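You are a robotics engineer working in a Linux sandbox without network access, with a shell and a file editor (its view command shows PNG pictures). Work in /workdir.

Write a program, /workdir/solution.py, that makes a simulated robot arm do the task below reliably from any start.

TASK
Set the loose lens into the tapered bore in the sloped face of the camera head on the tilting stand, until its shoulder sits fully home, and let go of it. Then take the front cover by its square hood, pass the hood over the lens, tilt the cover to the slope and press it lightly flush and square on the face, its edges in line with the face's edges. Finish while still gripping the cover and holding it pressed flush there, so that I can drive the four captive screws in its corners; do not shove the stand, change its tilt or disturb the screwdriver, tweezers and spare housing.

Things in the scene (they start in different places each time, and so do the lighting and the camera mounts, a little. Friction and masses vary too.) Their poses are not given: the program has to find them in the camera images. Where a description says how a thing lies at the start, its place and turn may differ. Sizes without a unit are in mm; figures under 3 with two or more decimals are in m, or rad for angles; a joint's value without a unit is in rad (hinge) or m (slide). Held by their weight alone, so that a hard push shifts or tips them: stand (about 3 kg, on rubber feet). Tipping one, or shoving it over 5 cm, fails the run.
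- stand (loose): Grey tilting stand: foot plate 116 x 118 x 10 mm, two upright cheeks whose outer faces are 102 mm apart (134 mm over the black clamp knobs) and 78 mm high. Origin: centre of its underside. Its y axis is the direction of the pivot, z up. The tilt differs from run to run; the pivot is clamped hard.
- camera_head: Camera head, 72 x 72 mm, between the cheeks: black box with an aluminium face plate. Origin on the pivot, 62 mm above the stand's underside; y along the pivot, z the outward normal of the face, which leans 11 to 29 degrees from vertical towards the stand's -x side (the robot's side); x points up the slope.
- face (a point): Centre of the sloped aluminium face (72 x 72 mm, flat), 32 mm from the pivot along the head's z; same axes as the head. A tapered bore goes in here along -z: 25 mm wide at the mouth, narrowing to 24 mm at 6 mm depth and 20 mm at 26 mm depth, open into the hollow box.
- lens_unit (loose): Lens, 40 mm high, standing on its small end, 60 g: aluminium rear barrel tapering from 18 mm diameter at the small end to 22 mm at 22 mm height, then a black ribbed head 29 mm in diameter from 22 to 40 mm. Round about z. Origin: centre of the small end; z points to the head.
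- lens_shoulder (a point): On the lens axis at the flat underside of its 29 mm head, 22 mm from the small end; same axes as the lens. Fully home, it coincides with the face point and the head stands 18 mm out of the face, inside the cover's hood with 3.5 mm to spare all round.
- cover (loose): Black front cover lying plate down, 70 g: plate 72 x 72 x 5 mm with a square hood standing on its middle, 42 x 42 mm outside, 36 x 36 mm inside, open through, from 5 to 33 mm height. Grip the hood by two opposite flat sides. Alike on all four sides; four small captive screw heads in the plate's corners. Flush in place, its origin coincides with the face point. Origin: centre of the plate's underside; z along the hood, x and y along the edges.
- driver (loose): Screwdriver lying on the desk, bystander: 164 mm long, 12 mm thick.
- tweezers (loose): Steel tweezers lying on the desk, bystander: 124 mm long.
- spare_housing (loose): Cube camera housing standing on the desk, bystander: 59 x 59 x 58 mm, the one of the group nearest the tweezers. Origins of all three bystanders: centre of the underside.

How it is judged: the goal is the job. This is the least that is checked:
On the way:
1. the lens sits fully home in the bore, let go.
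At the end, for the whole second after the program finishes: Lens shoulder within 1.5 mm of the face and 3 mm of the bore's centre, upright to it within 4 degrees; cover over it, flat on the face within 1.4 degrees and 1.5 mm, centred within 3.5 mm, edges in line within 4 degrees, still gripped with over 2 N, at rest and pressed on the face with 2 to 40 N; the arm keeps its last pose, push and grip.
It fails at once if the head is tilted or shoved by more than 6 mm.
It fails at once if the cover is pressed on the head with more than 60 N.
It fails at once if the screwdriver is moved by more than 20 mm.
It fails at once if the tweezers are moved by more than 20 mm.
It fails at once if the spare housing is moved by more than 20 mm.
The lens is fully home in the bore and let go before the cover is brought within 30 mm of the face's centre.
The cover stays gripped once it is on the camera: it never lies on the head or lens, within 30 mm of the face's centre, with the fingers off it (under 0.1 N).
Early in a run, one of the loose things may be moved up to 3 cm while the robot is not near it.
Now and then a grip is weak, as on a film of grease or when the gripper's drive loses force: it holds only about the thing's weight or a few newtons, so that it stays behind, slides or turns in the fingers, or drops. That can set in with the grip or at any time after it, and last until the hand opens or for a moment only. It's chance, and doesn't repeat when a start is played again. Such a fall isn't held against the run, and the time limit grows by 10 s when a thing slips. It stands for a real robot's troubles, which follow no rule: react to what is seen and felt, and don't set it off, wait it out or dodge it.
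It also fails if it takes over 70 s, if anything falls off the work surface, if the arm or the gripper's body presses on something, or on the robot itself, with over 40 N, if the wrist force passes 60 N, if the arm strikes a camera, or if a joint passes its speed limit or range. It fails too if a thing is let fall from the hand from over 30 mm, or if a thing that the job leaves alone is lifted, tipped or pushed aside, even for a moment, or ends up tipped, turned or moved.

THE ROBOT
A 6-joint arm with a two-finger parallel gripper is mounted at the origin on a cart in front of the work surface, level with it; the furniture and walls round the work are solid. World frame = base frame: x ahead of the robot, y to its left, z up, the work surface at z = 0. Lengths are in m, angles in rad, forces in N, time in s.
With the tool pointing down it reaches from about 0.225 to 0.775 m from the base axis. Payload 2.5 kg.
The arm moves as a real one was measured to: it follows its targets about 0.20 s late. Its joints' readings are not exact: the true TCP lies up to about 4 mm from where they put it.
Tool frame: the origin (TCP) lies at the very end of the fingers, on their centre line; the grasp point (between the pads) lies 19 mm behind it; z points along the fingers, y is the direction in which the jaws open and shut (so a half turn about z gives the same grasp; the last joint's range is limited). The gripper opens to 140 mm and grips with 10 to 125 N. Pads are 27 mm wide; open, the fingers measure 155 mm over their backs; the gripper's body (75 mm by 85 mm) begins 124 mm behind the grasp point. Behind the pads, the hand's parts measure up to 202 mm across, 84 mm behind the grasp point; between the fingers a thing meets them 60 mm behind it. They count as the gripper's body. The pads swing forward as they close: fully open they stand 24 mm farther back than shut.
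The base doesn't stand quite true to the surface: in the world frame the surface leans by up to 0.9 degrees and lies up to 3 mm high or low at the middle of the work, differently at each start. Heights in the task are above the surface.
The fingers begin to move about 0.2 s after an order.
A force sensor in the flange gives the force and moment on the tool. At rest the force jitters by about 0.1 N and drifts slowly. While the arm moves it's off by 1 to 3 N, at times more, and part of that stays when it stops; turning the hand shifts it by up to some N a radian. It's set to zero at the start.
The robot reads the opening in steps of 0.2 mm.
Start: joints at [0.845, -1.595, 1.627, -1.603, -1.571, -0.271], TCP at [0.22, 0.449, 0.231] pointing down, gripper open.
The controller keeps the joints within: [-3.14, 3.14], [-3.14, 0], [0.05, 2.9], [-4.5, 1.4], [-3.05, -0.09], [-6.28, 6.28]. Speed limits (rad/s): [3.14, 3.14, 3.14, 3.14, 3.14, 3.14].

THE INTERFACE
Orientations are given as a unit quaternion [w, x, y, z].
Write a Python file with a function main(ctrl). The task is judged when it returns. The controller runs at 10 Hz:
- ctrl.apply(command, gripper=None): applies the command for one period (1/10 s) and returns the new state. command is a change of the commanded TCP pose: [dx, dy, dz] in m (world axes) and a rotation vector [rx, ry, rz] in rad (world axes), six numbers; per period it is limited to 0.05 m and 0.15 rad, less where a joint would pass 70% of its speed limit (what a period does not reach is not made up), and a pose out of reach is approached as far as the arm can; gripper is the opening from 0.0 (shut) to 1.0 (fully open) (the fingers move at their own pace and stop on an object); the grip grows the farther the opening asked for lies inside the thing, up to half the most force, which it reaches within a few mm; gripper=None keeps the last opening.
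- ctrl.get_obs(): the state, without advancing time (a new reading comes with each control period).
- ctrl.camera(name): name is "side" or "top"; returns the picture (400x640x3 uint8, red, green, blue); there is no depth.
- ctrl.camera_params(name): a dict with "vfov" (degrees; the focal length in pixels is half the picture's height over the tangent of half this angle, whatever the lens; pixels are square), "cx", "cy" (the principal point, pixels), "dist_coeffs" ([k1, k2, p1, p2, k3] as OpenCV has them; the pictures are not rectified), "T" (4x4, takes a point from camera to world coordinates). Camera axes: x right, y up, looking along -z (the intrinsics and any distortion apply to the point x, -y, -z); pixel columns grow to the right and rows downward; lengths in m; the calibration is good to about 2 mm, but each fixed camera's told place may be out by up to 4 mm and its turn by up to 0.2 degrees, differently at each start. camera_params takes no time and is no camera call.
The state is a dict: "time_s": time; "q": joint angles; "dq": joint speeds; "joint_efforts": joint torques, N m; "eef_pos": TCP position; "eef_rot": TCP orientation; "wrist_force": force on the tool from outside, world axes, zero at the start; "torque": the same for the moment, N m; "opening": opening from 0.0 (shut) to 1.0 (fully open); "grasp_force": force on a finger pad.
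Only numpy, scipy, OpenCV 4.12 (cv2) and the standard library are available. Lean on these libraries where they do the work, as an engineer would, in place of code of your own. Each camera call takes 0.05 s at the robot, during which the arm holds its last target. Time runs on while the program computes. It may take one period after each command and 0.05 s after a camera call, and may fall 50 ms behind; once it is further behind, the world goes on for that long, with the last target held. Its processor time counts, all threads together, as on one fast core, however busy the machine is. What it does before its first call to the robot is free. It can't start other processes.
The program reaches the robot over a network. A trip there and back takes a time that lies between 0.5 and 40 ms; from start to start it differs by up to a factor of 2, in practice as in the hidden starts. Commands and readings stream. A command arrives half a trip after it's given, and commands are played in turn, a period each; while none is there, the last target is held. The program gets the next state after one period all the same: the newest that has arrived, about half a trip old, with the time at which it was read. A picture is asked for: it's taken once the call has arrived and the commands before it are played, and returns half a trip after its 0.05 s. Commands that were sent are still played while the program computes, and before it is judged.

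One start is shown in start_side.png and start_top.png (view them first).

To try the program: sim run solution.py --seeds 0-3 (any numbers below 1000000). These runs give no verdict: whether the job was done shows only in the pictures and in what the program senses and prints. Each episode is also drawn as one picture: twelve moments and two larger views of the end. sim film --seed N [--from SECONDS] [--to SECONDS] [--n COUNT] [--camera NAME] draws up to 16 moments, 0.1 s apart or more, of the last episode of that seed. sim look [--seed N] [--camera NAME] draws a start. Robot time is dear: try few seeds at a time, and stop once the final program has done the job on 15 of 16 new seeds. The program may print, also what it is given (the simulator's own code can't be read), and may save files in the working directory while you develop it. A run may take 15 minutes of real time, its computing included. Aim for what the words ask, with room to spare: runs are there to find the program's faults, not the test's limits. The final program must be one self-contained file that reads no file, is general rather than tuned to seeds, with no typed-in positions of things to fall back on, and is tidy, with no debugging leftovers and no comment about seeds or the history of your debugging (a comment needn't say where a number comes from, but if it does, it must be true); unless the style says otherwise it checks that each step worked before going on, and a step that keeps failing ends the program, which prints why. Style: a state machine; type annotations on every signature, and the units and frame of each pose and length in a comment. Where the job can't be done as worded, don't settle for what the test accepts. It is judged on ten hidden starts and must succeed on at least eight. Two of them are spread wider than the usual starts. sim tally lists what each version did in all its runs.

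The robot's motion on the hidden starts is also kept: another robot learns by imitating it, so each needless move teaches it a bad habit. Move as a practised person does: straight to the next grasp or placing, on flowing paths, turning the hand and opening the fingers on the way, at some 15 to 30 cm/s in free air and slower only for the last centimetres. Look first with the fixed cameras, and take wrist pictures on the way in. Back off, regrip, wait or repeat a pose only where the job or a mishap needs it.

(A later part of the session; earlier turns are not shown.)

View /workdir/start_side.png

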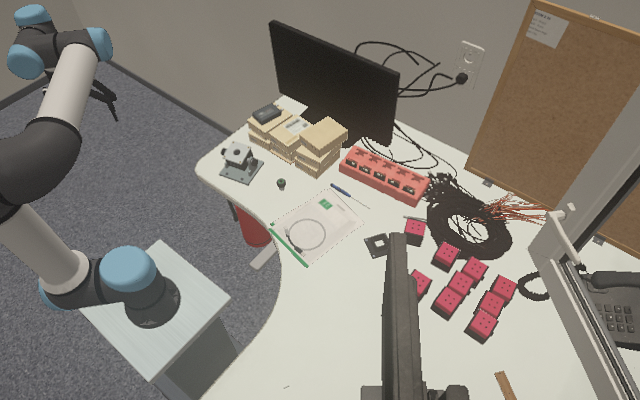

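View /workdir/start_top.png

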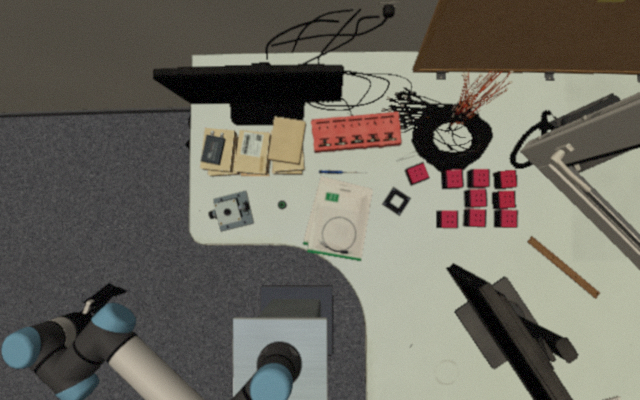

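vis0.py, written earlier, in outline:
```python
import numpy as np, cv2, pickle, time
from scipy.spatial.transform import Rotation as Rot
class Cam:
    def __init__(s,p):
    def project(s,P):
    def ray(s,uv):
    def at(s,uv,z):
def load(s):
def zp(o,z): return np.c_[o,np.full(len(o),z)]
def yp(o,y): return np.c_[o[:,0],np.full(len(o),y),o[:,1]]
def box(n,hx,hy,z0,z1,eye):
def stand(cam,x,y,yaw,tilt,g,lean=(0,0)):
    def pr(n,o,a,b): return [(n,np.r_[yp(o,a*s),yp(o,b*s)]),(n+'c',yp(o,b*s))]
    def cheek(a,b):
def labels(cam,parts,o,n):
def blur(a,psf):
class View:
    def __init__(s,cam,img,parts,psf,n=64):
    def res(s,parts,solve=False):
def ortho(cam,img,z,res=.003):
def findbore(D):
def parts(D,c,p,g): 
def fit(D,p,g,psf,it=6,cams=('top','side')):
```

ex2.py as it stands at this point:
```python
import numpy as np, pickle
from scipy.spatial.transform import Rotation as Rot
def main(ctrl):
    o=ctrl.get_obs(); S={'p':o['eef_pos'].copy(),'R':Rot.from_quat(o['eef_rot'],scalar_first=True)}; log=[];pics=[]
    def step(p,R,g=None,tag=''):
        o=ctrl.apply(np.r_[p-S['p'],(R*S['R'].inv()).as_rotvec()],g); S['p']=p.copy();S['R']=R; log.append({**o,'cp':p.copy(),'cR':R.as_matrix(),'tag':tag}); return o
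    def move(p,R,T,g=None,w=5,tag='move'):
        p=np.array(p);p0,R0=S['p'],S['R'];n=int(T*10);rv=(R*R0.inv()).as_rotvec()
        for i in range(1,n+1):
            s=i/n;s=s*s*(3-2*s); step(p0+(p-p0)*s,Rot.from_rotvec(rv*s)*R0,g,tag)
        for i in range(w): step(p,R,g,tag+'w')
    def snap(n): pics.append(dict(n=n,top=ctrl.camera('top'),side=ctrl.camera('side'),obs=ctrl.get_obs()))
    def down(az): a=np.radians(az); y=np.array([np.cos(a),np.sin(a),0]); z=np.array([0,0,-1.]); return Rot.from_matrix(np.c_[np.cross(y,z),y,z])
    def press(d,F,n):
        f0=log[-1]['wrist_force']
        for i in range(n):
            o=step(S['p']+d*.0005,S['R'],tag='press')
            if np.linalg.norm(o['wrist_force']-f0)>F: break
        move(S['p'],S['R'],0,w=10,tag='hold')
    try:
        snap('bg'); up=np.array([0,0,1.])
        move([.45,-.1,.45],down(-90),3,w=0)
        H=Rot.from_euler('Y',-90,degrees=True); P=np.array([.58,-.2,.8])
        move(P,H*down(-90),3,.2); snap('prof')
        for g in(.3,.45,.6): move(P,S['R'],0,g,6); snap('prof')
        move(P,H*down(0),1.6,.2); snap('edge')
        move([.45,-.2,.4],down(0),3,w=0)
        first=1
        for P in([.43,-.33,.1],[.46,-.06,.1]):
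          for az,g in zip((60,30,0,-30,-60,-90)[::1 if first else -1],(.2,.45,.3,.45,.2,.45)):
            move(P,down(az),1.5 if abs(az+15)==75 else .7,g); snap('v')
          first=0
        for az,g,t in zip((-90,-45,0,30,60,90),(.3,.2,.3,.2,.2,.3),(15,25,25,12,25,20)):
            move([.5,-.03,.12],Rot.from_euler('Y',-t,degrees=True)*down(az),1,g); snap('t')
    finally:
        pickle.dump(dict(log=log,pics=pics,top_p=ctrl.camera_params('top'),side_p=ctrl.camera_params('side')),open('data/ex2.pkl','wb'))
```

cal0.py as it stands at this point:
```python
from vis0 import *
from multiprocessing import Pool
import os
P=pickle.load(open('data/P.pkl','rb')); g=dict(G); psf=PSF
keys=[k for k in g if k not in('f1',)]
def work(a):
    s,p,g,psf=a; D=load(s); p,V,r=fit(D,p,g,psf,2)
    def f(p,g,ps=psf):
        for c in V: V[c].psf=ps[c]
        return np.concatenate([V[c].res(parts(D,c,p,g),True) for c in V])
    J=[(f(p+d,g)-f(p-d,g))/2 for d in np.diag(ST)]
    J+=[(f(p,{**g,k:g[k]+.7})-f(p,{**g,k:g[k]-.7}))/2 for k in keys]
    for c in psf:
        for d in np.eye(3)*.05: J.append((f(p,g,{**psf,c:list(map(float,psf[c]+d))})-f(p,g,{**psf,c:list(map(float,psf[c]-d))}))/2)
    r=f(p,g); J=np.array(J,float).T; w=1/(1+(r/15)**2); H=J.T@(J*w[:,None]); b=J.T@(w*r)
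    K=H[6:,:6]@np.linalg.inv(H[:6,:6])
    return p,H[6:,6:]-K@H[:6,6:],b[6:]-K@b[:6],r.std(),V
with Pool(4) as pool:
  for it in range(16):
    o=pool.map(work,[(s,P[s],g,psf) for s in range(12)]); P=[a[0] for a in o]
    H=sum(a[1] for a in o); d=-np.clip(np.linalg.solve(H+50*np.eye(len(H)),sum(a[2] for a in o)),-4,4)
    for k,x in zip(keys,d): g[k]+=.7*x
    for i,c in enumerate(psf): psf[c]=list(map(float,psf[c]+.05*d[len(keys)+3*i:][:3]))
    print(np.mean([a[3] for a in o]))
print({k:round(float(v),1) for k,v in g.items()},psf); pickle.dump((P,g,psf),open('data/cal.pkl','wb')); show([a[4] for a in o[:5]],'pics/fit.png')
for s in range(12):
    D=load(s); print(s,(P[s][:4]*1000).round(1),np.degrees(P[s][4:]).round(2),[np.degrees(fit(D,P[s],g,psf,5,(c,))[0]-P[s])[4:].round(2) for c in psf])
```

```bash
cd /workdir; mkdir -p src; cat > src/a.py <<'E'
"""Seat a lens in a tilted camera head, then hold the front cover pressed on its face.

The things and the robot's own hand are measured in the two fixed cameras by fitting
rendered models to the pictures. Seeing the hand ties the cameras to the arm, so that
their calibration errors cancel. The last millimetres are felt with the wrist sensor.

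Lengths are in m, angles in rad, forces in N and poses in the world (base) frame,
unless a comment says otherwise.
"""
import itertools
from collections import deque
from dataclasses import dataclass, field
from enum import Enum, auto
from typing import Any, Callable, Iterator, Optional, Sequence

import cv2
import numpy as np
from numpy.typing import ArrayLike
from scipy.optimize import least_squares
from scipy.spatial.transform import Rotation

cv2.setNumThreads(1)

Array = np.ndarray
MM = 1e-3
DEG = np.pi / 180
X, Y, Z = np.eye(3)

# Sizes, m, each in its own thing's frame.
PIVOT_HEIGHT = 62 * MM
FACE_OFFSET = 32 * MM
LENS_SHOULDER = 22 * MM
LENS_HEIGHT = 40 * MM
LENS_WIDTH = 29 * MM
LENS_HEAD_MIDDLE = 31 * MM
PLATE_HALF = 36 * MM
PLATE_THICKNESS = 5 * MM
HOOD_WIDTH = 42 * MM
FULL_GAP = 140 * MM


# ---------------------------------------------------------------------------- geometry

def turn(rotvec: ArrayLike) -> Array:
    """Rotation matrix of a rotation vector (rad)."""
    return cv2.Rodrigues(np.asarray(rotvec, float))[0]


def turn_between(start: Array, end: Array) -> Array:
    """Rotation vector (rad, world axes) that takes one orientation to another."""
    return Rotation.from_matrix(end @ start.T).as_rotvec()


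def norm(vector: ArrayLike) -> float:
    return float(np.linalg.norm(vector))


def azimuth(vector: Array) -> float:
    """Direction of a vector about its frame's z axis, rad from x."""
    return float(np.arctan2(vector[1], vector[0]))


def pointing_down(jaw_azimuth: float) -> Array:
    """Tool orientation along -z, its jaws opening along the azimuth (rad)."""
    jaw = turn(jaw_azimuth * Z) @ X
    return np.column_stack([np.cross(jaw, -Z), jaw, -Z])


@dataclass(frozen=True)
class Pose:
    p: Array  # origin, m, in the parent frame
    R: Array = field(default_factory=lambda: np.eye(3))  # axes (columns), in the parent frame

    def __matmul__(self, other: "Pose") -> "Pose":
        return Pose(self.apply(other.p), self.R @ other.R)

    def apply(self, points: Array) -> Array:
        return points @ self.R.T + self.p

    def inverse(self) -> "Pose":
        return Pose(-self.p @ self.R, self.R.T)

    def shifted(self, offset: Array) -> "Pose":
        """This pose moved by an offset (m, parent frame)."""
        return Pose(self.p + offset, self.R)

    def towards(self, other: "Pose", share: float) -> "Pose":
        return Pose(self.p + share * (other.p - self.p),
                    turn(share * turn_between(self.R, other.R)) @ self.R)


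def link_poses(joints: Array) -> list[Pose]:
    """World poses of the arm's six Denavit-Hartenberg frames at the joint angles (rad)."""
    table = [(0.1625, 0, 90), (0, -0.425, 0), (0, -0.3922, 0),  # d (m), a (m), alpha (degrees)
             (0.1333, 0, 90), (0.0997, 0, -90), (0.0996, 0, 0)]
    poses = [Pose(np.zeros(3), turn(np.pi * Z))]
    for angle, (d, a, alpha) in zip(joints, table):
        poses.append(poses[-1] @ Pose(d * Z, turn(angle * Z)) @ Pose(a * X, turn(alpha * DEG * X)))
    return poses[1:]


# ------------------------------------------------------------------------------ shapes
# A shape is a list of convex patches (surface name, points), painted in turn, far to
# near. Shapes are built in mm in the thing's own frame and returned in m in the world
# frame; `eye` is the camera's place (m, world).

Shape = list[tuple[str, Array]]

# Rough brightness of each surface beside the desk's; the fit finds the true colours.
TONES = {"foot": 0.65, "foot_x": 0.45, "foot_y": 0.45, "bolt": 0.3, "cheek": 0.5,
         "cheek_end": 0.4, "cheek_top": 0.65, "knob": 0.15, "knob_end": 0.15, "axle": 0.75,
         "head_x": 0.1, "head_y": 0.1, "face": 0.88, "face_x": 0.6, "face_y": 0.6,
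         "bore_0": 0.2, "bore_1": 0.2, "bore_2": 0.2, "bore_3": 0.2, "brass": 0.65,
         "barrel": 0.6, "ribs": 0.15, "bezel": 0.25, "ring": 0.42, "glass": 0.15,
         "cover": 0.2, "cover_x": 0.12, "cover_y": 0.12, "screw": 0.55,
         "finger": 0.1, "cap": 0.3, "arm": 0.0}
CIRCLE = np.array([[np.cos(a), np.sin(a)] for a in np.arange(20) * 18 * DEG])
SQUARE = np.array([[1.0, 1.0], [-1.0, 1.0], [-1.0, -1.0], [1.0, -1.0]])


def extrude(outline: Array, axis: int, *levels: float) -> Array:
    """Copies of a 2-D outline at the levels along an axis."""
    points = np.empty((len(levels), len(outline), 3))
    points[..., [i for i in range(3) if i != axis]] = outline
    points[..., axis] = np.array(levels)[:, None]
    return points.reshape(-1, 3)


def placed(shape: Shape, pose: Pose) -> Shape:
    return [(name, pose.apply(points * MM)) for name, points in shape]


def block(name: str, outline: Array, low: float, high: float, viewpoint: Array) -> Shape:
    """The sides of an upright box that face the viewpoint, then its top (all mm, own frame)."""
    shape = []
    for i in range(4):
        if (viewpoint[:2] - outline[i]) @ (outline[i] - outline[i - 1]) > 0:
            shape.append((f"{name}_{'yx'[i % 2]}", extrude(outline[[i, i - 3]], 2, low, high)))
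    return shape + [(name, extrude(outline, 2, high))]


def face_pose(stand: Pose, tilt: float) -> Pose:
    """World pose of the face, from the stand's world pose and the head's tilt (rad)."""
    return stand @ Pose(PIVOT_HEIGHT * Z, turn(-tilt * Y)) @ Pose(FACE_OFFSET * Z)


def stand_shape(pose: Pose, tilt: float, eye: Array) -> Shape:
    viewpoint = pose.inverse().apply(eye) / MM
    near = np.sign(viewpoint[1])
    base, crown = SQUARE * [24.5, 12] + [0, 22], CIRCLE * 15.7 + [0, 62]
    post = np.vstack([crown, [[-15.7, 34], [15.7, 34]]])
    knob, axle = CIRCLE * 13 + [0, 62], CIRCLE * 7.4 + [0, 62]

    def across(name: str, outline: Array, *levels: float) -> Shape:
        return [(name, extrude(outline, 1, *(near * y for y in levels)))]

    def cheek(back: float, front: float) -> Shape:
        return (across("cheek", base, back, front) + across("cheek_end", base, front)
                + across("foot", base[:2], back, front) + across("cheek", post, back, front)
                + across("cheek_top", crown[2:9], back, front) + across("cheek_end", post, front))

    behind = block("foot", SQUARE * [57.6, 58.6], 3, 10, viewpoint)
    behind += [("bolt", extrude(c + 4.6 * CIRCLE, 2, 10, 14)) for c in SQUARE * [47, 30]]
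    behind += across("knob", knob, -66, -56) + cheek(-51, -43) + across("axle", axle, -43, -33)
    before = (across("axle", axle, 35, 43) + cheek(43, 51)
              + across("knob", knob, 56, 66) + across("knob_end", knob, 66))
    face = face_pose(pose, tilt)
    viewpoint = face.inverse().apply(eye) / MM
    head = block("head", 32.7 * SQUARE, -54, -6, viewpoint)[:-1]
    head += block("face", 36 * SQUARE, -6, 0, viewpoint)
    for i in range(4):
        quadrant = np.vstack([np.roll(CIRCLE, -5 * i, 0)[:6], [0, 0]])
        head.append((f"bore_{i}", extrude(12 * quadrant, 2, 0)))
    head += [("brass", extrude(c + 3.2 * CIRCLE, 2, 0)) for c in 30 * SQUARE]
    return placed(behind, pose) + placed(head, face) + placed(before, pose)


def lens_shape(pose: Pose, eye: Array) -> Shape:
    barrel = ("barrel", np.vstack([extrude(9 * CIRCLE, 2, 0), extrude(11 * CIRCLE, 2, 22)]))
    head = ("ribs", extrude(14.5 * CIRCLE, 2, 22, 40))
    if pose.inverse().apply(eye)[2] < LENS_HEIGHT:
        return placed([head, barrel], pose)
    front = [(name, extrude(radius * CIRCLE, 2, 40))
             for name, radius in (("bezel", 14.5), ("ring", 10.5), ("glass", 5))]
    return placed([barrel, head] + front, pose)


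def cover_shape(pose: Pose, eye: Array) -> Shape:
    viewpoint = pose.inverse().apply(eye) / MM

    def square_ring(outer: float, low: float, high: float) -> Shape:
        middle, half = (outer + 18.2) / 2, (outer - 18.2) / 2
        bars = [SQUARE * [half, outer] + [side * middle, 0] for side in (-1, 1)]
        bars += [SQUARE * [outer, half] + [0, side * middle] for side in (-1, 1)]
        patches = [patch for bar in bars for patch in block("cover", bar, low, high, viewpoint)]
        return sorted(patches, key=lambda patch: patch[0] == "cover")

    screws = [("screw", extrude(c + 2.8 * CIRCLE, 2, 5, 7)) for c in 30 * SQUARE]
    return placed(square_ring(35.8, 0, 5) + screws + square_ring(20.8, 5, 33), pose)


def link_angle(gap: float) -> float:
    """Outward swing (rad) of a finger's 100 mm links at a gap (m) between the pads."""
    return float(np.arcsin((gap / 2 - 5.2 * MM) / (100 * MM)))


def pad_setback(gap: float) -> float:
    """How far (m, along tool z) the fingertips stand behind the TCP at a gap (m)."""
    return 100 * MM * (1 - np.cos(link_angle(gap)))


def hand_shape(tool: Pose, gap: float, held: Shape, eye: Array) -> Shape:
    """Both fingers at a gap (m), with the shape that they hold between them."""
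    swing = turn(-link_angle(gap) * Z)[:2, :2]
    tip = np.array([gap / 2, -pad_setback(gap)]) / MM  # mm, tool (y, z), as are the next four
    root = np.array([12.7, -167.0])
    joint = root + swing @ [0, 100]
    heel = joint + [18, -12.5]
    elbow = heel + swing @ [15.5, -64]
    outlines = [tip + [3.3, -33] + SQUARE * [3.1, 32.8], tip + [6, -52] + SQUARE * [5.6, 15]]
    outlines += [np.vstack([a + 4.8 * CIRCLE[::2], b + 4.8 * CIRCLE[::2]])
                 for a, b in ((root, joint), (joint - [0, 5], heel), (heel, elbow))]
    near = 1 if tool.inverse().apply(eye)[1] > 0 else -1
    far_finger, near_finger = (
        placed([("finger", extrude(o * [side, 1], 0, -13.3, 13.3)) for o in outlines], tool)
        for side in (-near, near))
    return far_finger + held + near_finger


def arm_shape(joints: Array, tool: Pose) -> Shape:
    """An envelope of the robot from its shoulder down to the gripper's knuckles."""
    links = link_poses(joints)
    shoulder, elbow, wrist_1, wrist_2, wrist_3, _ = (link.p for link in links)  # m, world
    axis_1, axis_2, axis_3 = (link.R[:, 2] for link in links[2:5])
    tubes = [(shoulder + 0.138 * axis_1, elbow + 0.138 * axis_1, 0.07),  # ends and radius, m
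             (elbow + 0.22 * axis_1, elbow - 0.06 * axis_1, 0.07), (elbow, wrist_1, 0.055),
             (wrist_1 - 0.062 * axis_1, wrist_2, 0.045), (wrist_2 - 0.062 * axis_2, wrist_3, 0.045),
             (wrist_3 - 0.062 * axis_3, tool.p - 0.195 * axis_3, 0.04)]
    shape = []
    for start, end, radius in tubes:
        rim = radius * CIRCLE @ np.linalg.svd((end - start)[None])[2][1:]
        shape.append(("arm", np.vstack([start + rim, end + rim])))
    return shape + placed([("arm", extrude(SQUARE * [14, 66], 2, -190, -146))], tool)


def hand_envelope(tool: Pose, gap: float, load: Sequence[float]) -> Shape:
    """An envelope of the fingers at a gap (m) and of their load (radius, length; mm, tool frame)."""
    half = gap / 2 / MM
    return placed([("arm", extrude(SQUARE * [20, max(70, half + 33)], 2, -180, -65)),
                   ("arm", extrude(SQUARE * [15, half + 12], 2, -65, 0)),
                   ("arm", extrude(CIRCLE * load[0], 2, -15, load[1]))], tool)


# ---------------------------------------------------------------------------- pictures

class Camera:
    """A fixed camera as its calibration tells it."""

    # Blur (pixels), sharpening and gamma with which a rendering resembles each camera's picture.
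    OPTICS = {"top": (0.85, 0.31, 1.5), "side": (0.48, 0.27, 1.8)}
    SIZE = (400, 640)  # rows, columns

    def __init__(self, name: str, params: dict[str, Any]) -> None:
        self.name = name
        self.blur, self.sharpening, self.gamma = self.OPTICS[name]
        transform = np.asarray(params["T"])
        self.pose = Pose(transform[:3, 3], transform[:3, :3] * [1, -1, -1])  # world; OpenCV axes
        self.focal = self.SIZE[0] / 2 / np.tan(params["vfov"] * DEG / 2)  # pixels
        self.centre = np.array([params["cx"], params["cy"]])  # pixels
        self.distortion = np.asarray(params["dist_coeffs"], float)

    def project(self, points: Array) -> Array:
        """Pixels of world points (m); cv2.projectPoints' model without its costly Jacobian."""
        local = (points - self.pose.p) @ self.pose.R
        flat = local[..., :2] / local[..., 2:]
        k1, k2, p1, p2, k3 = self.distortion
        r2 = (flat ** 2).sum(-1, keepdims=True)
        gain = 1 + r2 * (k1 + r2 * (k2 + r2 * k3)) + 2 * (flat @ [[p2], [p1]])
        return (flat * gain + r2 * [p2, p1]) * self.focal + self.centre

    def outlines(self, shape: Shape) -> Shape:
        """The shape's patches as convex polygons in pixels."""
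        pixels = self.project(np.vstack([points for _, points in shape])).astype(np.float32)
        ends = np.cumsum([len(points) for _, points in shape])
        return [(name, cv2.convexHull(pixels[end - len(points):end])[:, 0])
                for (name, points), end in zip(shape, ends)]

    def mask(self, shape: Shape, margin: int) -> Array:
        """The pixels within a margin (pixels) of the shape."""
        canvas = np.zeros(self.SIZE, np.uint8)
        for _, outline in self.outlines(shape):
            cv2.fillConvexPoly(canvas, np.round(outline).astype(np.int32), 1)
        return grown(canvas, margin)

    def soften(self, image: Array) -> Array:
        soft = cv2.GaussianBlur(image, (5, 5), self.blur)
        return soft + self.sharpening * (soft - cv2.GaussianBlur(soft, (7, 7), 1.0))


def grown(mask: Array, margin: int) -> Array:
    kernel = cv2.getStructuringElement(cv2.MORPH_ELLIPSE, (2 * margin + 1,) * 2)
    return cv2.dilate(mask.astype(np.uint8), kernel) > 0


def grey(image: Array) -> Array:
    return cv2.cvtColor(image.astype(np.float32), cv2.COLOR_RGB2GRAY)


@dataclass(frozen=True)
class Picture:
    camera: Camera
    image: Array  # RGB
    tool: Pose  # world pose of the TCP when it was taken
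    gap: float  # m between the pads
    behind_arm: Array  # pixels that the robot may hide, fingers apart
    behind_robot: Array  # the same with the fingers and their load


class View:
    """A window of a picture, in which a rendered shape is compared with what is seen."""

    FINE = 6  # rendering samples along a pixel's side
    SEARCH = 5  # pixels by which the calibration may be out

    def __init__(self, camera: Camera, image: Array, hidden: Array, shape: Shape,
                 backdrop: Optional[Array] = None) -> None:
        self.camera = camera
        pixels = camera.project(np.vstack([points for _, points in shape]))
        limit = np.array(camera.SIZE[::-1])
        self.corner = np.clip(pixels.min(0).astype(int) - self.SEARCH - 4, 0, limit - 16)
        end = np.clip(pixels.max(0).astype(int) + self.SEARCH + 6, self.corner + 16, limit)
        window = np.s_[self.corner[1]:end[1], self.corner[0]:end[0]]
        self.image = np.ascontiguousarray(image[window])
        self.visible = ~hidden[window]
        seen = self.image[self.visible] if self.visible.any() else self.image[0]
        self.white = np.maximum(np.percentile(seen, 85, axis=0), 1)  # the desk's colour
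        self.backdrop = None if backdrop is None else backdrop[window]
        self.shift = np.zeros(2)  # pixels from where the calibration puts the shape
        self.covariance = np.eye(2) * self.SEARCH ** 2  # of the shift, pixels^2
        self.compared = self.visible  # pixels that count in the fit
        self.behind = np.zeros(self.image.shape, np.float32)  # linear light behind the shape
        self.colours: dict[str, list[float]] = {}  # linear light of each surface
        self.shown = 0.0  # share of the shape that is in sight
        self.misfit = 1.0  # remaining error as a share of the contrast

    def draw(self, outlines: Shape, shift: Array, paints: dict[str, Any], canvas: Array) -> Array:
        offset = (shift - self.corner + 0.5) * self.FINE * 16 - 7.5
        for name, outline in outlines:
            points = (outline * (self.FINE * 16) + offset).astype(np.int32)
            cv2.fillConvexPoly(canvas, points, paints[name], cv2.LINE_8, 4)
        return canvas

    def paint(self, outlines: Shape, shift: Array, paints: dict[str, Any]) -> Array:
        """Colour and coverage of each pixel, as the camera would blur them."""
        rows, columns = self.visible.shape
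        canvas = np.zeros((rows * self.FINE, columns * self.FINE, 4), np.float32)
        self.draw(outlines, shift, paints, canvas)
        return self.camera.soften(cv2.resize(canvas, (columns, rows), interpolation=cv2.INTER_AREA))

    def align(self, shape: Shape) -> float:
        """Set the shift to the best whole pixel, by rough tones; returns the error left."""
        tones = {name: (tone, 0, 0, 1) for name, tone in TONES.items()}
        layer = self.paint(self.camera.outlines(shape), np.zeros(2), tones)
        tone, cover = layer[..., 0], layer[..., 3]
        behind = 1.0 if self.backdrop is None else grey(self.backdrop / self.white)
        change = grey(self.image / self.white) - behind
        # The squared error of (tone - cover * behind - change), expanded into correlations.
        terms = [(tone ** 2, 1.0), (cover ** 2, behind ** 2), (tone * cover, -2 * behind),
                 (tone, -2 * change), (cover, 2 * behind * change)]
        error = sum(cv2.matchTemplate(np.pad(np.float32(fixed * self.visible), self.SEARCH),
                                      np.float32(moving), cv2.TM_CCORR) for moving, fixed in terms)
        least, _, place, _ = cv2.minMaxLoc(error)
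        self.shift = np.array(place, float) - self.SEARCH
        return least

    def match_colours(self, outlines: Shape) -> None:
        """Choose the pixels to compare, and each surface's colour by least squares."""
        rows, columns = self.visible.shape
        labels = {name: i + 1 for i, name in enumerate(dict(outlines))}
        canvas = np.zeros((rows * self.FINE, columns * self.FINE), np.uint8)
        self.draw(outlines, self.shift, labels, canvas)
        count = len(labels) + 1
        bins = (canvas.reshape(rows, self.FINE, columns, self.FINE)
                + count * np.arange(rows * columns).reshape(rows, 1, columns, 1))
        shares = np.bincount(bins.ravel(), minlength=rows * columns * count) / self.FINE ** 2
        shares = shares.reshape(rows, columns, count).astype(np.float32)
        inside = shares[..., 0] < 1
        self.shown = (inside & self.visible).sum() / max(inside.sum(), 1)
        near = grown(inside, 1)
        self.compared = near & self.visible
        behind = self.backdrop
        if behind is None:
            behind = cv2.inpaint(self.image, near.astype(np.uint8), 1, cv2.INPAINT_NS)
        gamma = self.camera.gamma
        self.behind = (behind / np.float32(255)) ** gamma
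        shares = self.camera.soften(shares)[self.compared]
        light = (self.image[self.compared] / 255) ** gamma
        weight = (light.mean(1, keepdims=True) + 0.01) ** (1 / gamma - 1)
        design = shares[:, 1:] * weight
        target = (light - shares[:, :1] * self.behind[self.compared]) * weight
        tones = np.array([[TONES[name]] for name in labels])
        colours = np.linalg.solve(design.T @ design + 0.1 * np.eye(len(labels)),
                                  design.T @ target + 0.1 * (tones * self.white / 255) ** gamma)
        colours = np.clip(colours, 0, ((tones + 0.45) * self.white / 255) ** gamma)
        self.colours = {name: [*colour, 1.0] for name, colour in zip(labels, colours.tolist())}

    def errors(self, outlines: Shape, nudge: ArrayLike = 0.0) -> Array:
        """Rendering minus picture (grey levels), with the shift nudged by some pixels."""
        layer = self.paint(outlines, self.shift + nudge, self.colours)[self.compared]
        light = layer[:, :3] + (1 - layer[:, 3:]) * self.behind[self.compared]
        rendering = 255 * np.maximum(light, 1e-3) ** (1 / self.camera.gamma)
        return (rendering - self.image[self.compared]).ravel()


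Model = Callable[[Array, Array], Shape]  # (parameters, eye) -> shape


def fit(views: list[View], model: Model, start: ArrayLike, steps: ArrayLike,
        spreads: ArrayLike, rounds: int = 6) -> Array:
    """Fit the model's parameters and each view's shift to the pictures.

    This is robust Gauss-Newton, with the colours and the compared pixels chosen anew in
    each round. `steps` are difference steps and `spreads` the standard deviations of a
    prior about `start`, both in the parameters' own units.
    """
    start, steps = np.asarray(start, float), np.asarray(steps, float)
    values, count = start.copy(), len(start)
    nudge = 0.3  # pixels
    scale = np.concatenate([steps, np.full(2 * len(views), nudge)])
    prior = (scale / np.concatenate([spreads, np.full(2 * len(views), View.SEARCH)])) ** 2
    for _ in range(rounds):
        information = np.diag(prior)
        gradient = np.zeros(len(scale))
        gradient[:count] = prior[:count] * (values - start) / steps
        for i, view in enumerate(views):
            def outlines(change: ArrayLike) -> Shape:
                return view.camera.outlines(model(values + change, view.camera.pose.p))

            current = outlines(0.0)
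            view.match_colours(current)
            if view.compared.sum() < 25:
                view.misfit = 1.0
                continue
            error = view.errors(current)
            slopes = [view.errors(outlines(d)) - view.errors(outlines(-d)) for d in np.diag(steps)]
            slopes += [view.errors(current, d) - view.errors(current, -d) for d in nudge * np.eye(2)]
            jacobian = np.array(slopes, float) / 2
            noise = max(1.5 * np.median(np.abs(error)), 4.0)
            # Neighbouring pixels and colours err together, so each counts for a ninth.
            weighted = jacobian / (9 * noise ** 2 + error ** 2)
            used = [*range(count), count + 2 * i, count + 2 * i + 1]
            information[np.ix_(used, used)] += weighted @ jacobian.T
            gradient[used] += weighted @ error
            contrast = view.white.mean() - np.percentile(view.image[view.compared].mean(1), 5)
            view.misfit = float(np.sqrt(np.mean(error ** 2)) / max(contrast, 1.0))
        covariance = np.linalg.inv(information)
        update = np.clip(-1.2 * covariance @ gradient, -4, 4)
        values += update[:count] * steps
        for i, view in enumerate(views):
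            own = slice(count + 2 * i, count + 2 * i + 2)
            view.shift = view.shift + update[own] * nudge
            view.covariance = covariance[own, own] * nudge ** 2
        if np.abs(update).max() < 0.12:
            break
    return values


E
cat > t1.py <<'E'
exec(open('src/a.py').read())
import pickle,time
np.set_printoptions(suppress=True,precision=2,linewidth=200)
def vimg(v,shape,n=64,k=3):
    e=np.zeros(v.image.shape); 
    if v.colours and v.compared.any(): e[v.compared]=v.errors(v.camera.outlines(shape)).reshape(-1,3)
    a=v.image.copy(); a[~v.visible]=a[~v.visible]*.7+np.array([70,0,0])
    o=np.zeros((n,2*n,3),np.uint8)
    for i,x in enumerate((a,np.clip(128+2*e,0,255))): x=x[:n,:n]; o[:x.shape[0],i*n:i*n+x.shape[1]]=x
    return cv2.resize(o[...,::-1],None,fx=k,fy=k,interpolation=cv2.INTER_NEAREST)
def sheet(ims,fn,w=5):
    ims=ims+[ims[0]*0]*(-len(ims)%w); cv2.imwrite(fn,np.vstack([np.hstack(ims[i:i+w]) for i in range(0,len(ims),w)]))
if __name__=='__main__':
  d=pickle.load(open('data/ex2.pkl','rb')); ims=[]
  for c in('side','top'):
    cam=Camera(c,d[c+'_p'])
    for p in d['pics'][6 if c=='side' else 19:]:
        o=p['obs'];tool=Pose(o['eef_pos'],Rotation.from_quat(o['eef_rot'],scalar_first=True).as_matrix());gap=o['opening']*.14
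        t=time.time();m=lambda x,eye:hand_shape(tool,gap+x[0],[],eye); sh=m([0],cam.pose.p)
        v=View(cam,p[c],cam.mask(arm_shape(o['q'],tool),3),placed([('arm',extrude(SQUARE*[14,gap*500+10],2,-45,0))],tool),d['pics'][0][c]); v.align(sh); s0=v.shift
        x=fit([v],m,[0],[.001],[.002]); print(c,tool.p,round(gap,3),s0,v.shift,np.sqrt(np.diag(v.covariance)),x*1000,round(v.misfit,3),round(v.shown,2),round(time.time()-t,3)); ims.append(vimg(v,m(x,cam.pose.p)))
  sheet(ims,'pics/fit.png')
  for p in d['pics'][6:]+d['pics'][:1]:
    o=p['obs'];tool=Pose(o['eef_pos'],Rotation.from_quat(o['eef_rot'],scalar_first=True).as_matrix())
    im=p['top'].astype(float); b=(im[...,2]-im[...,0])/(im[...,2]+im[...,0]+20); u=cam.project(tool.apply(-.39*Z)); k=u.round().astype(int)
    n,L,st,ce=cv2.connectedComponentsWithStats((b>b[k[1],k[0]]/2).astype(np.uint8)); l=L[k[1],k[0]]; print(tool.p,ce[l]-u,cam.project(tool.apply(-.38*Z))-u,np.sqrt(st[l,4]/np.pi)*(cam.pose.p[2]-tool.apply(-.39*Z)[2])/cam.focal*1000)
  import vis0
  D=vis0.load(3)
  cv2.imwrite('pics/ex.png',cv2.resize(np.vstack([D['top'][1],D['side'][1]])[...,::-1],None,fx=2,fy=2))
E
export OMP_NUM_THREADS=1 OPENBLAS_NUM_THREADS=1; python3 t1.py
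```

View /workdir/pics/fit.png

View /workdir/pics/ex.png

```text
side [ 0.43 -0.33  0.1 ] 0.028 [1. 0.] [0.32 0.82] [0.03 0.04] [-0.09] 0.156 0.53 0.049
side [ 0.43 -0.33  0.1 ] 0.063 [0. 1.] [0.04 1.21] [0.03 0.11] [-2.66] 0.166 0.38 0.042
side [ 0.43 -0.33  0.1 ] 0.042 [0. 0.] [0.08 0.75] [0.02 0.03] [0.46] 0.164 0.64 0.042
side [ 0.43 -0.33  0.1 ] 0.063 [0. 0.] [0.18 0.39] [0.02 0.05] [1.02] 0.162 0.73 0.037
side [ 0.43 -0.33  0.1 ] 0.028 [0. 0.] [0.29 0.56] [0.02 0.05] [0.85] 0.194 0.92 0.042
side [ 0.43 -0.33  0.1 ] 0.063 [1. 0.] [0.32 0.77] [0.02 0.03] [0.67] 0.15 0.63 0.046
side [ 0.46 -0.06  0.1 ] 0.028 [1. 1.] [0.65 1.05] [0.02 0.03] [0.84] 0.094 0.57 0.018
side [ 0.46 -0.06  0.1 ] 0.063 [1. 0.] [0.66 0.94] [0.03 0.06] [0.6] 0.123 0.63 0.027
side [ 0.46 -0.06  0.1 ] 0.042 [1. 0.] [0.59 0.99] [0.03 0.06] [0.59] 0.153 0.62 0.035
side [ 0.46 -0.06  0.1 ] 0.063 [0. 0.] [0.53 1.01] [0.02 0.04] [0.76] 0.143 0.56 0.04
side [ 0.46 -0.06  0.1 ] 0.028 [0. 1.] [0.54 0.97] [0.02 0.04] [0.45] 0.137 0.64 0.022
side [ 0.46 -0.06  0.1 ] 0.063 [0. 1.] [0.37 1.02] [0.02 0.03] [0.57] 0.125 0.51 0.019
side [ 0.5  -0.03  0.12] 0.042 [1. 1.] [0.56 1.  ] [0.03 0.05] [0.52] 0.122 0.44 0.024
side [ 0.5  -0.03  0.12] 0.028 [0. 1.] [0.6  1.12] [0.02 0.02] [0.27] 0.132 0.63 0.03
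side [ 0.5  -0.03  0.12] 0.042 [0. 1.] [0.66 1.29] [0.08 0.11] [-1.86] 0.077 0.48 0.041
side [ 0.5  -0.03  0.12] 0.028 [1. 1.] [0.73 1.09] [0.02 0.03] [0.69] 0.106 0.79 0.033
side [ 0.5  -0.03  0.12] 0.028 [1. 1.] [0.88 1.17] [0.02 0.03] [0.36] 0.095 0.81 0.032
side [ 0.5  -0.03  0.12] 0.042 [0. 0.] [0.56 0.97] [0.03 0.04] [0.81] 0.122 0.81 0.05
top [ 0.5  -0.03  0.12] 0.028 [1. 1.] [0.92 0.68] [0.05 0.06] [0.56] 0.068 0.14 0.023
top [ 0.5  -0.03  0.12] 0.042 [1. 1.] [0.96 0.97] [0.04 0.05] [1.09] 0.083 0.41 0.021
top [ 0.5  -0.03  0.12] 0.028 [1. 1.] [1. 1.] [5. 5.] [0.] 1.0 0.0 0.007
top [ 0.5  -0.03  0.12] 0.028 [1. 1.] [1.32 0.76] [0.04 0.05] [-0.29] 0.102 0.29 0.025
top [ 0.5  -0.03  0.12] 0.042 [1. 1.] [1.21 0.28] [0.05 0.14] [-1.67] 0.075 0.19 0.042
[ 0.43 -0.33  0.1 ] [-0.72 -0.38] [-0.78 -0.05] 37.652134330297834
[ 0.43 -0.33  0.1 ] [-0.72 -0.35] [-0.78 -0.05] 37.65394863479349
[ 0.43 -0.33  0.1 ] [-0.66 -0.46] [-0.78 -0.05] 37.67448599839202
[ 0.43 -0.33  0.1 ] [-0.79 -0.6 ] [-0.78 -0.05] 37.87789460205207
[ 0.43 -0.33  0.1 ] [-0.63 -0.4 ] [-0.78 -0.05] 37.53096345364863
[ 0.43 -0.33  0.1 ] [-0.7  -0.47] [-0.78 -0.05] 37.65428239878898
[ 0.46 -0.06  0.1 ] [2.13 0.73] [0.53 0.07] 38.240740070433
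[ 0.46 -0.06  0.1 ] [2.  0.7] [0.53 0.07] 38.140156540080326
[ 0.46 -0.06  0.1 ] [2.04 0.7 ] [0.53 0.07] 38.15986741979367
[ 0.46 -0.06  0.1 ] [2.18 0.57] [0.53 0.07] 38.30219810686929
[ 0.46 -0.06  0.1 ] [2.04 0.62] [0.53 0.07] 38.200712655984745
[ 0.46 -0.06  0.1 ] [2.05 0.77] [0.53 0.07] 38.06045249525144
[ 0.5  -0.03  0.12] [ 0.53 -1.25] [ 0.04 -0.6 ] 38.65458761728108
[ 0.5  -0.03  0.12] [ 2.61 -3.08] [ 0.76 -1.49] 41.355864973227554
[ 0.5  -0.03  0.12] [ 3.42 -3.44] [ 1.4 -1.8] 42.092176645448504
[ 0.5  -0.03  0.12] [ 4.39 -1.75] [ 1.67 -0.91] 40.37236308744722
[ 0.5  -0.03  0.12] [ 3.53 -4.75] [ 1.42 -2.58] 42.62999580900293
[ 0.5  -0.03  0.12] [ 3.   -4.61] [ 1.15 -2.52] 42.71563284916216
[0.22 0.45 0.23] [ 5.48 -2.15] [ 3.56 -1.31] 37.81661081109929
```

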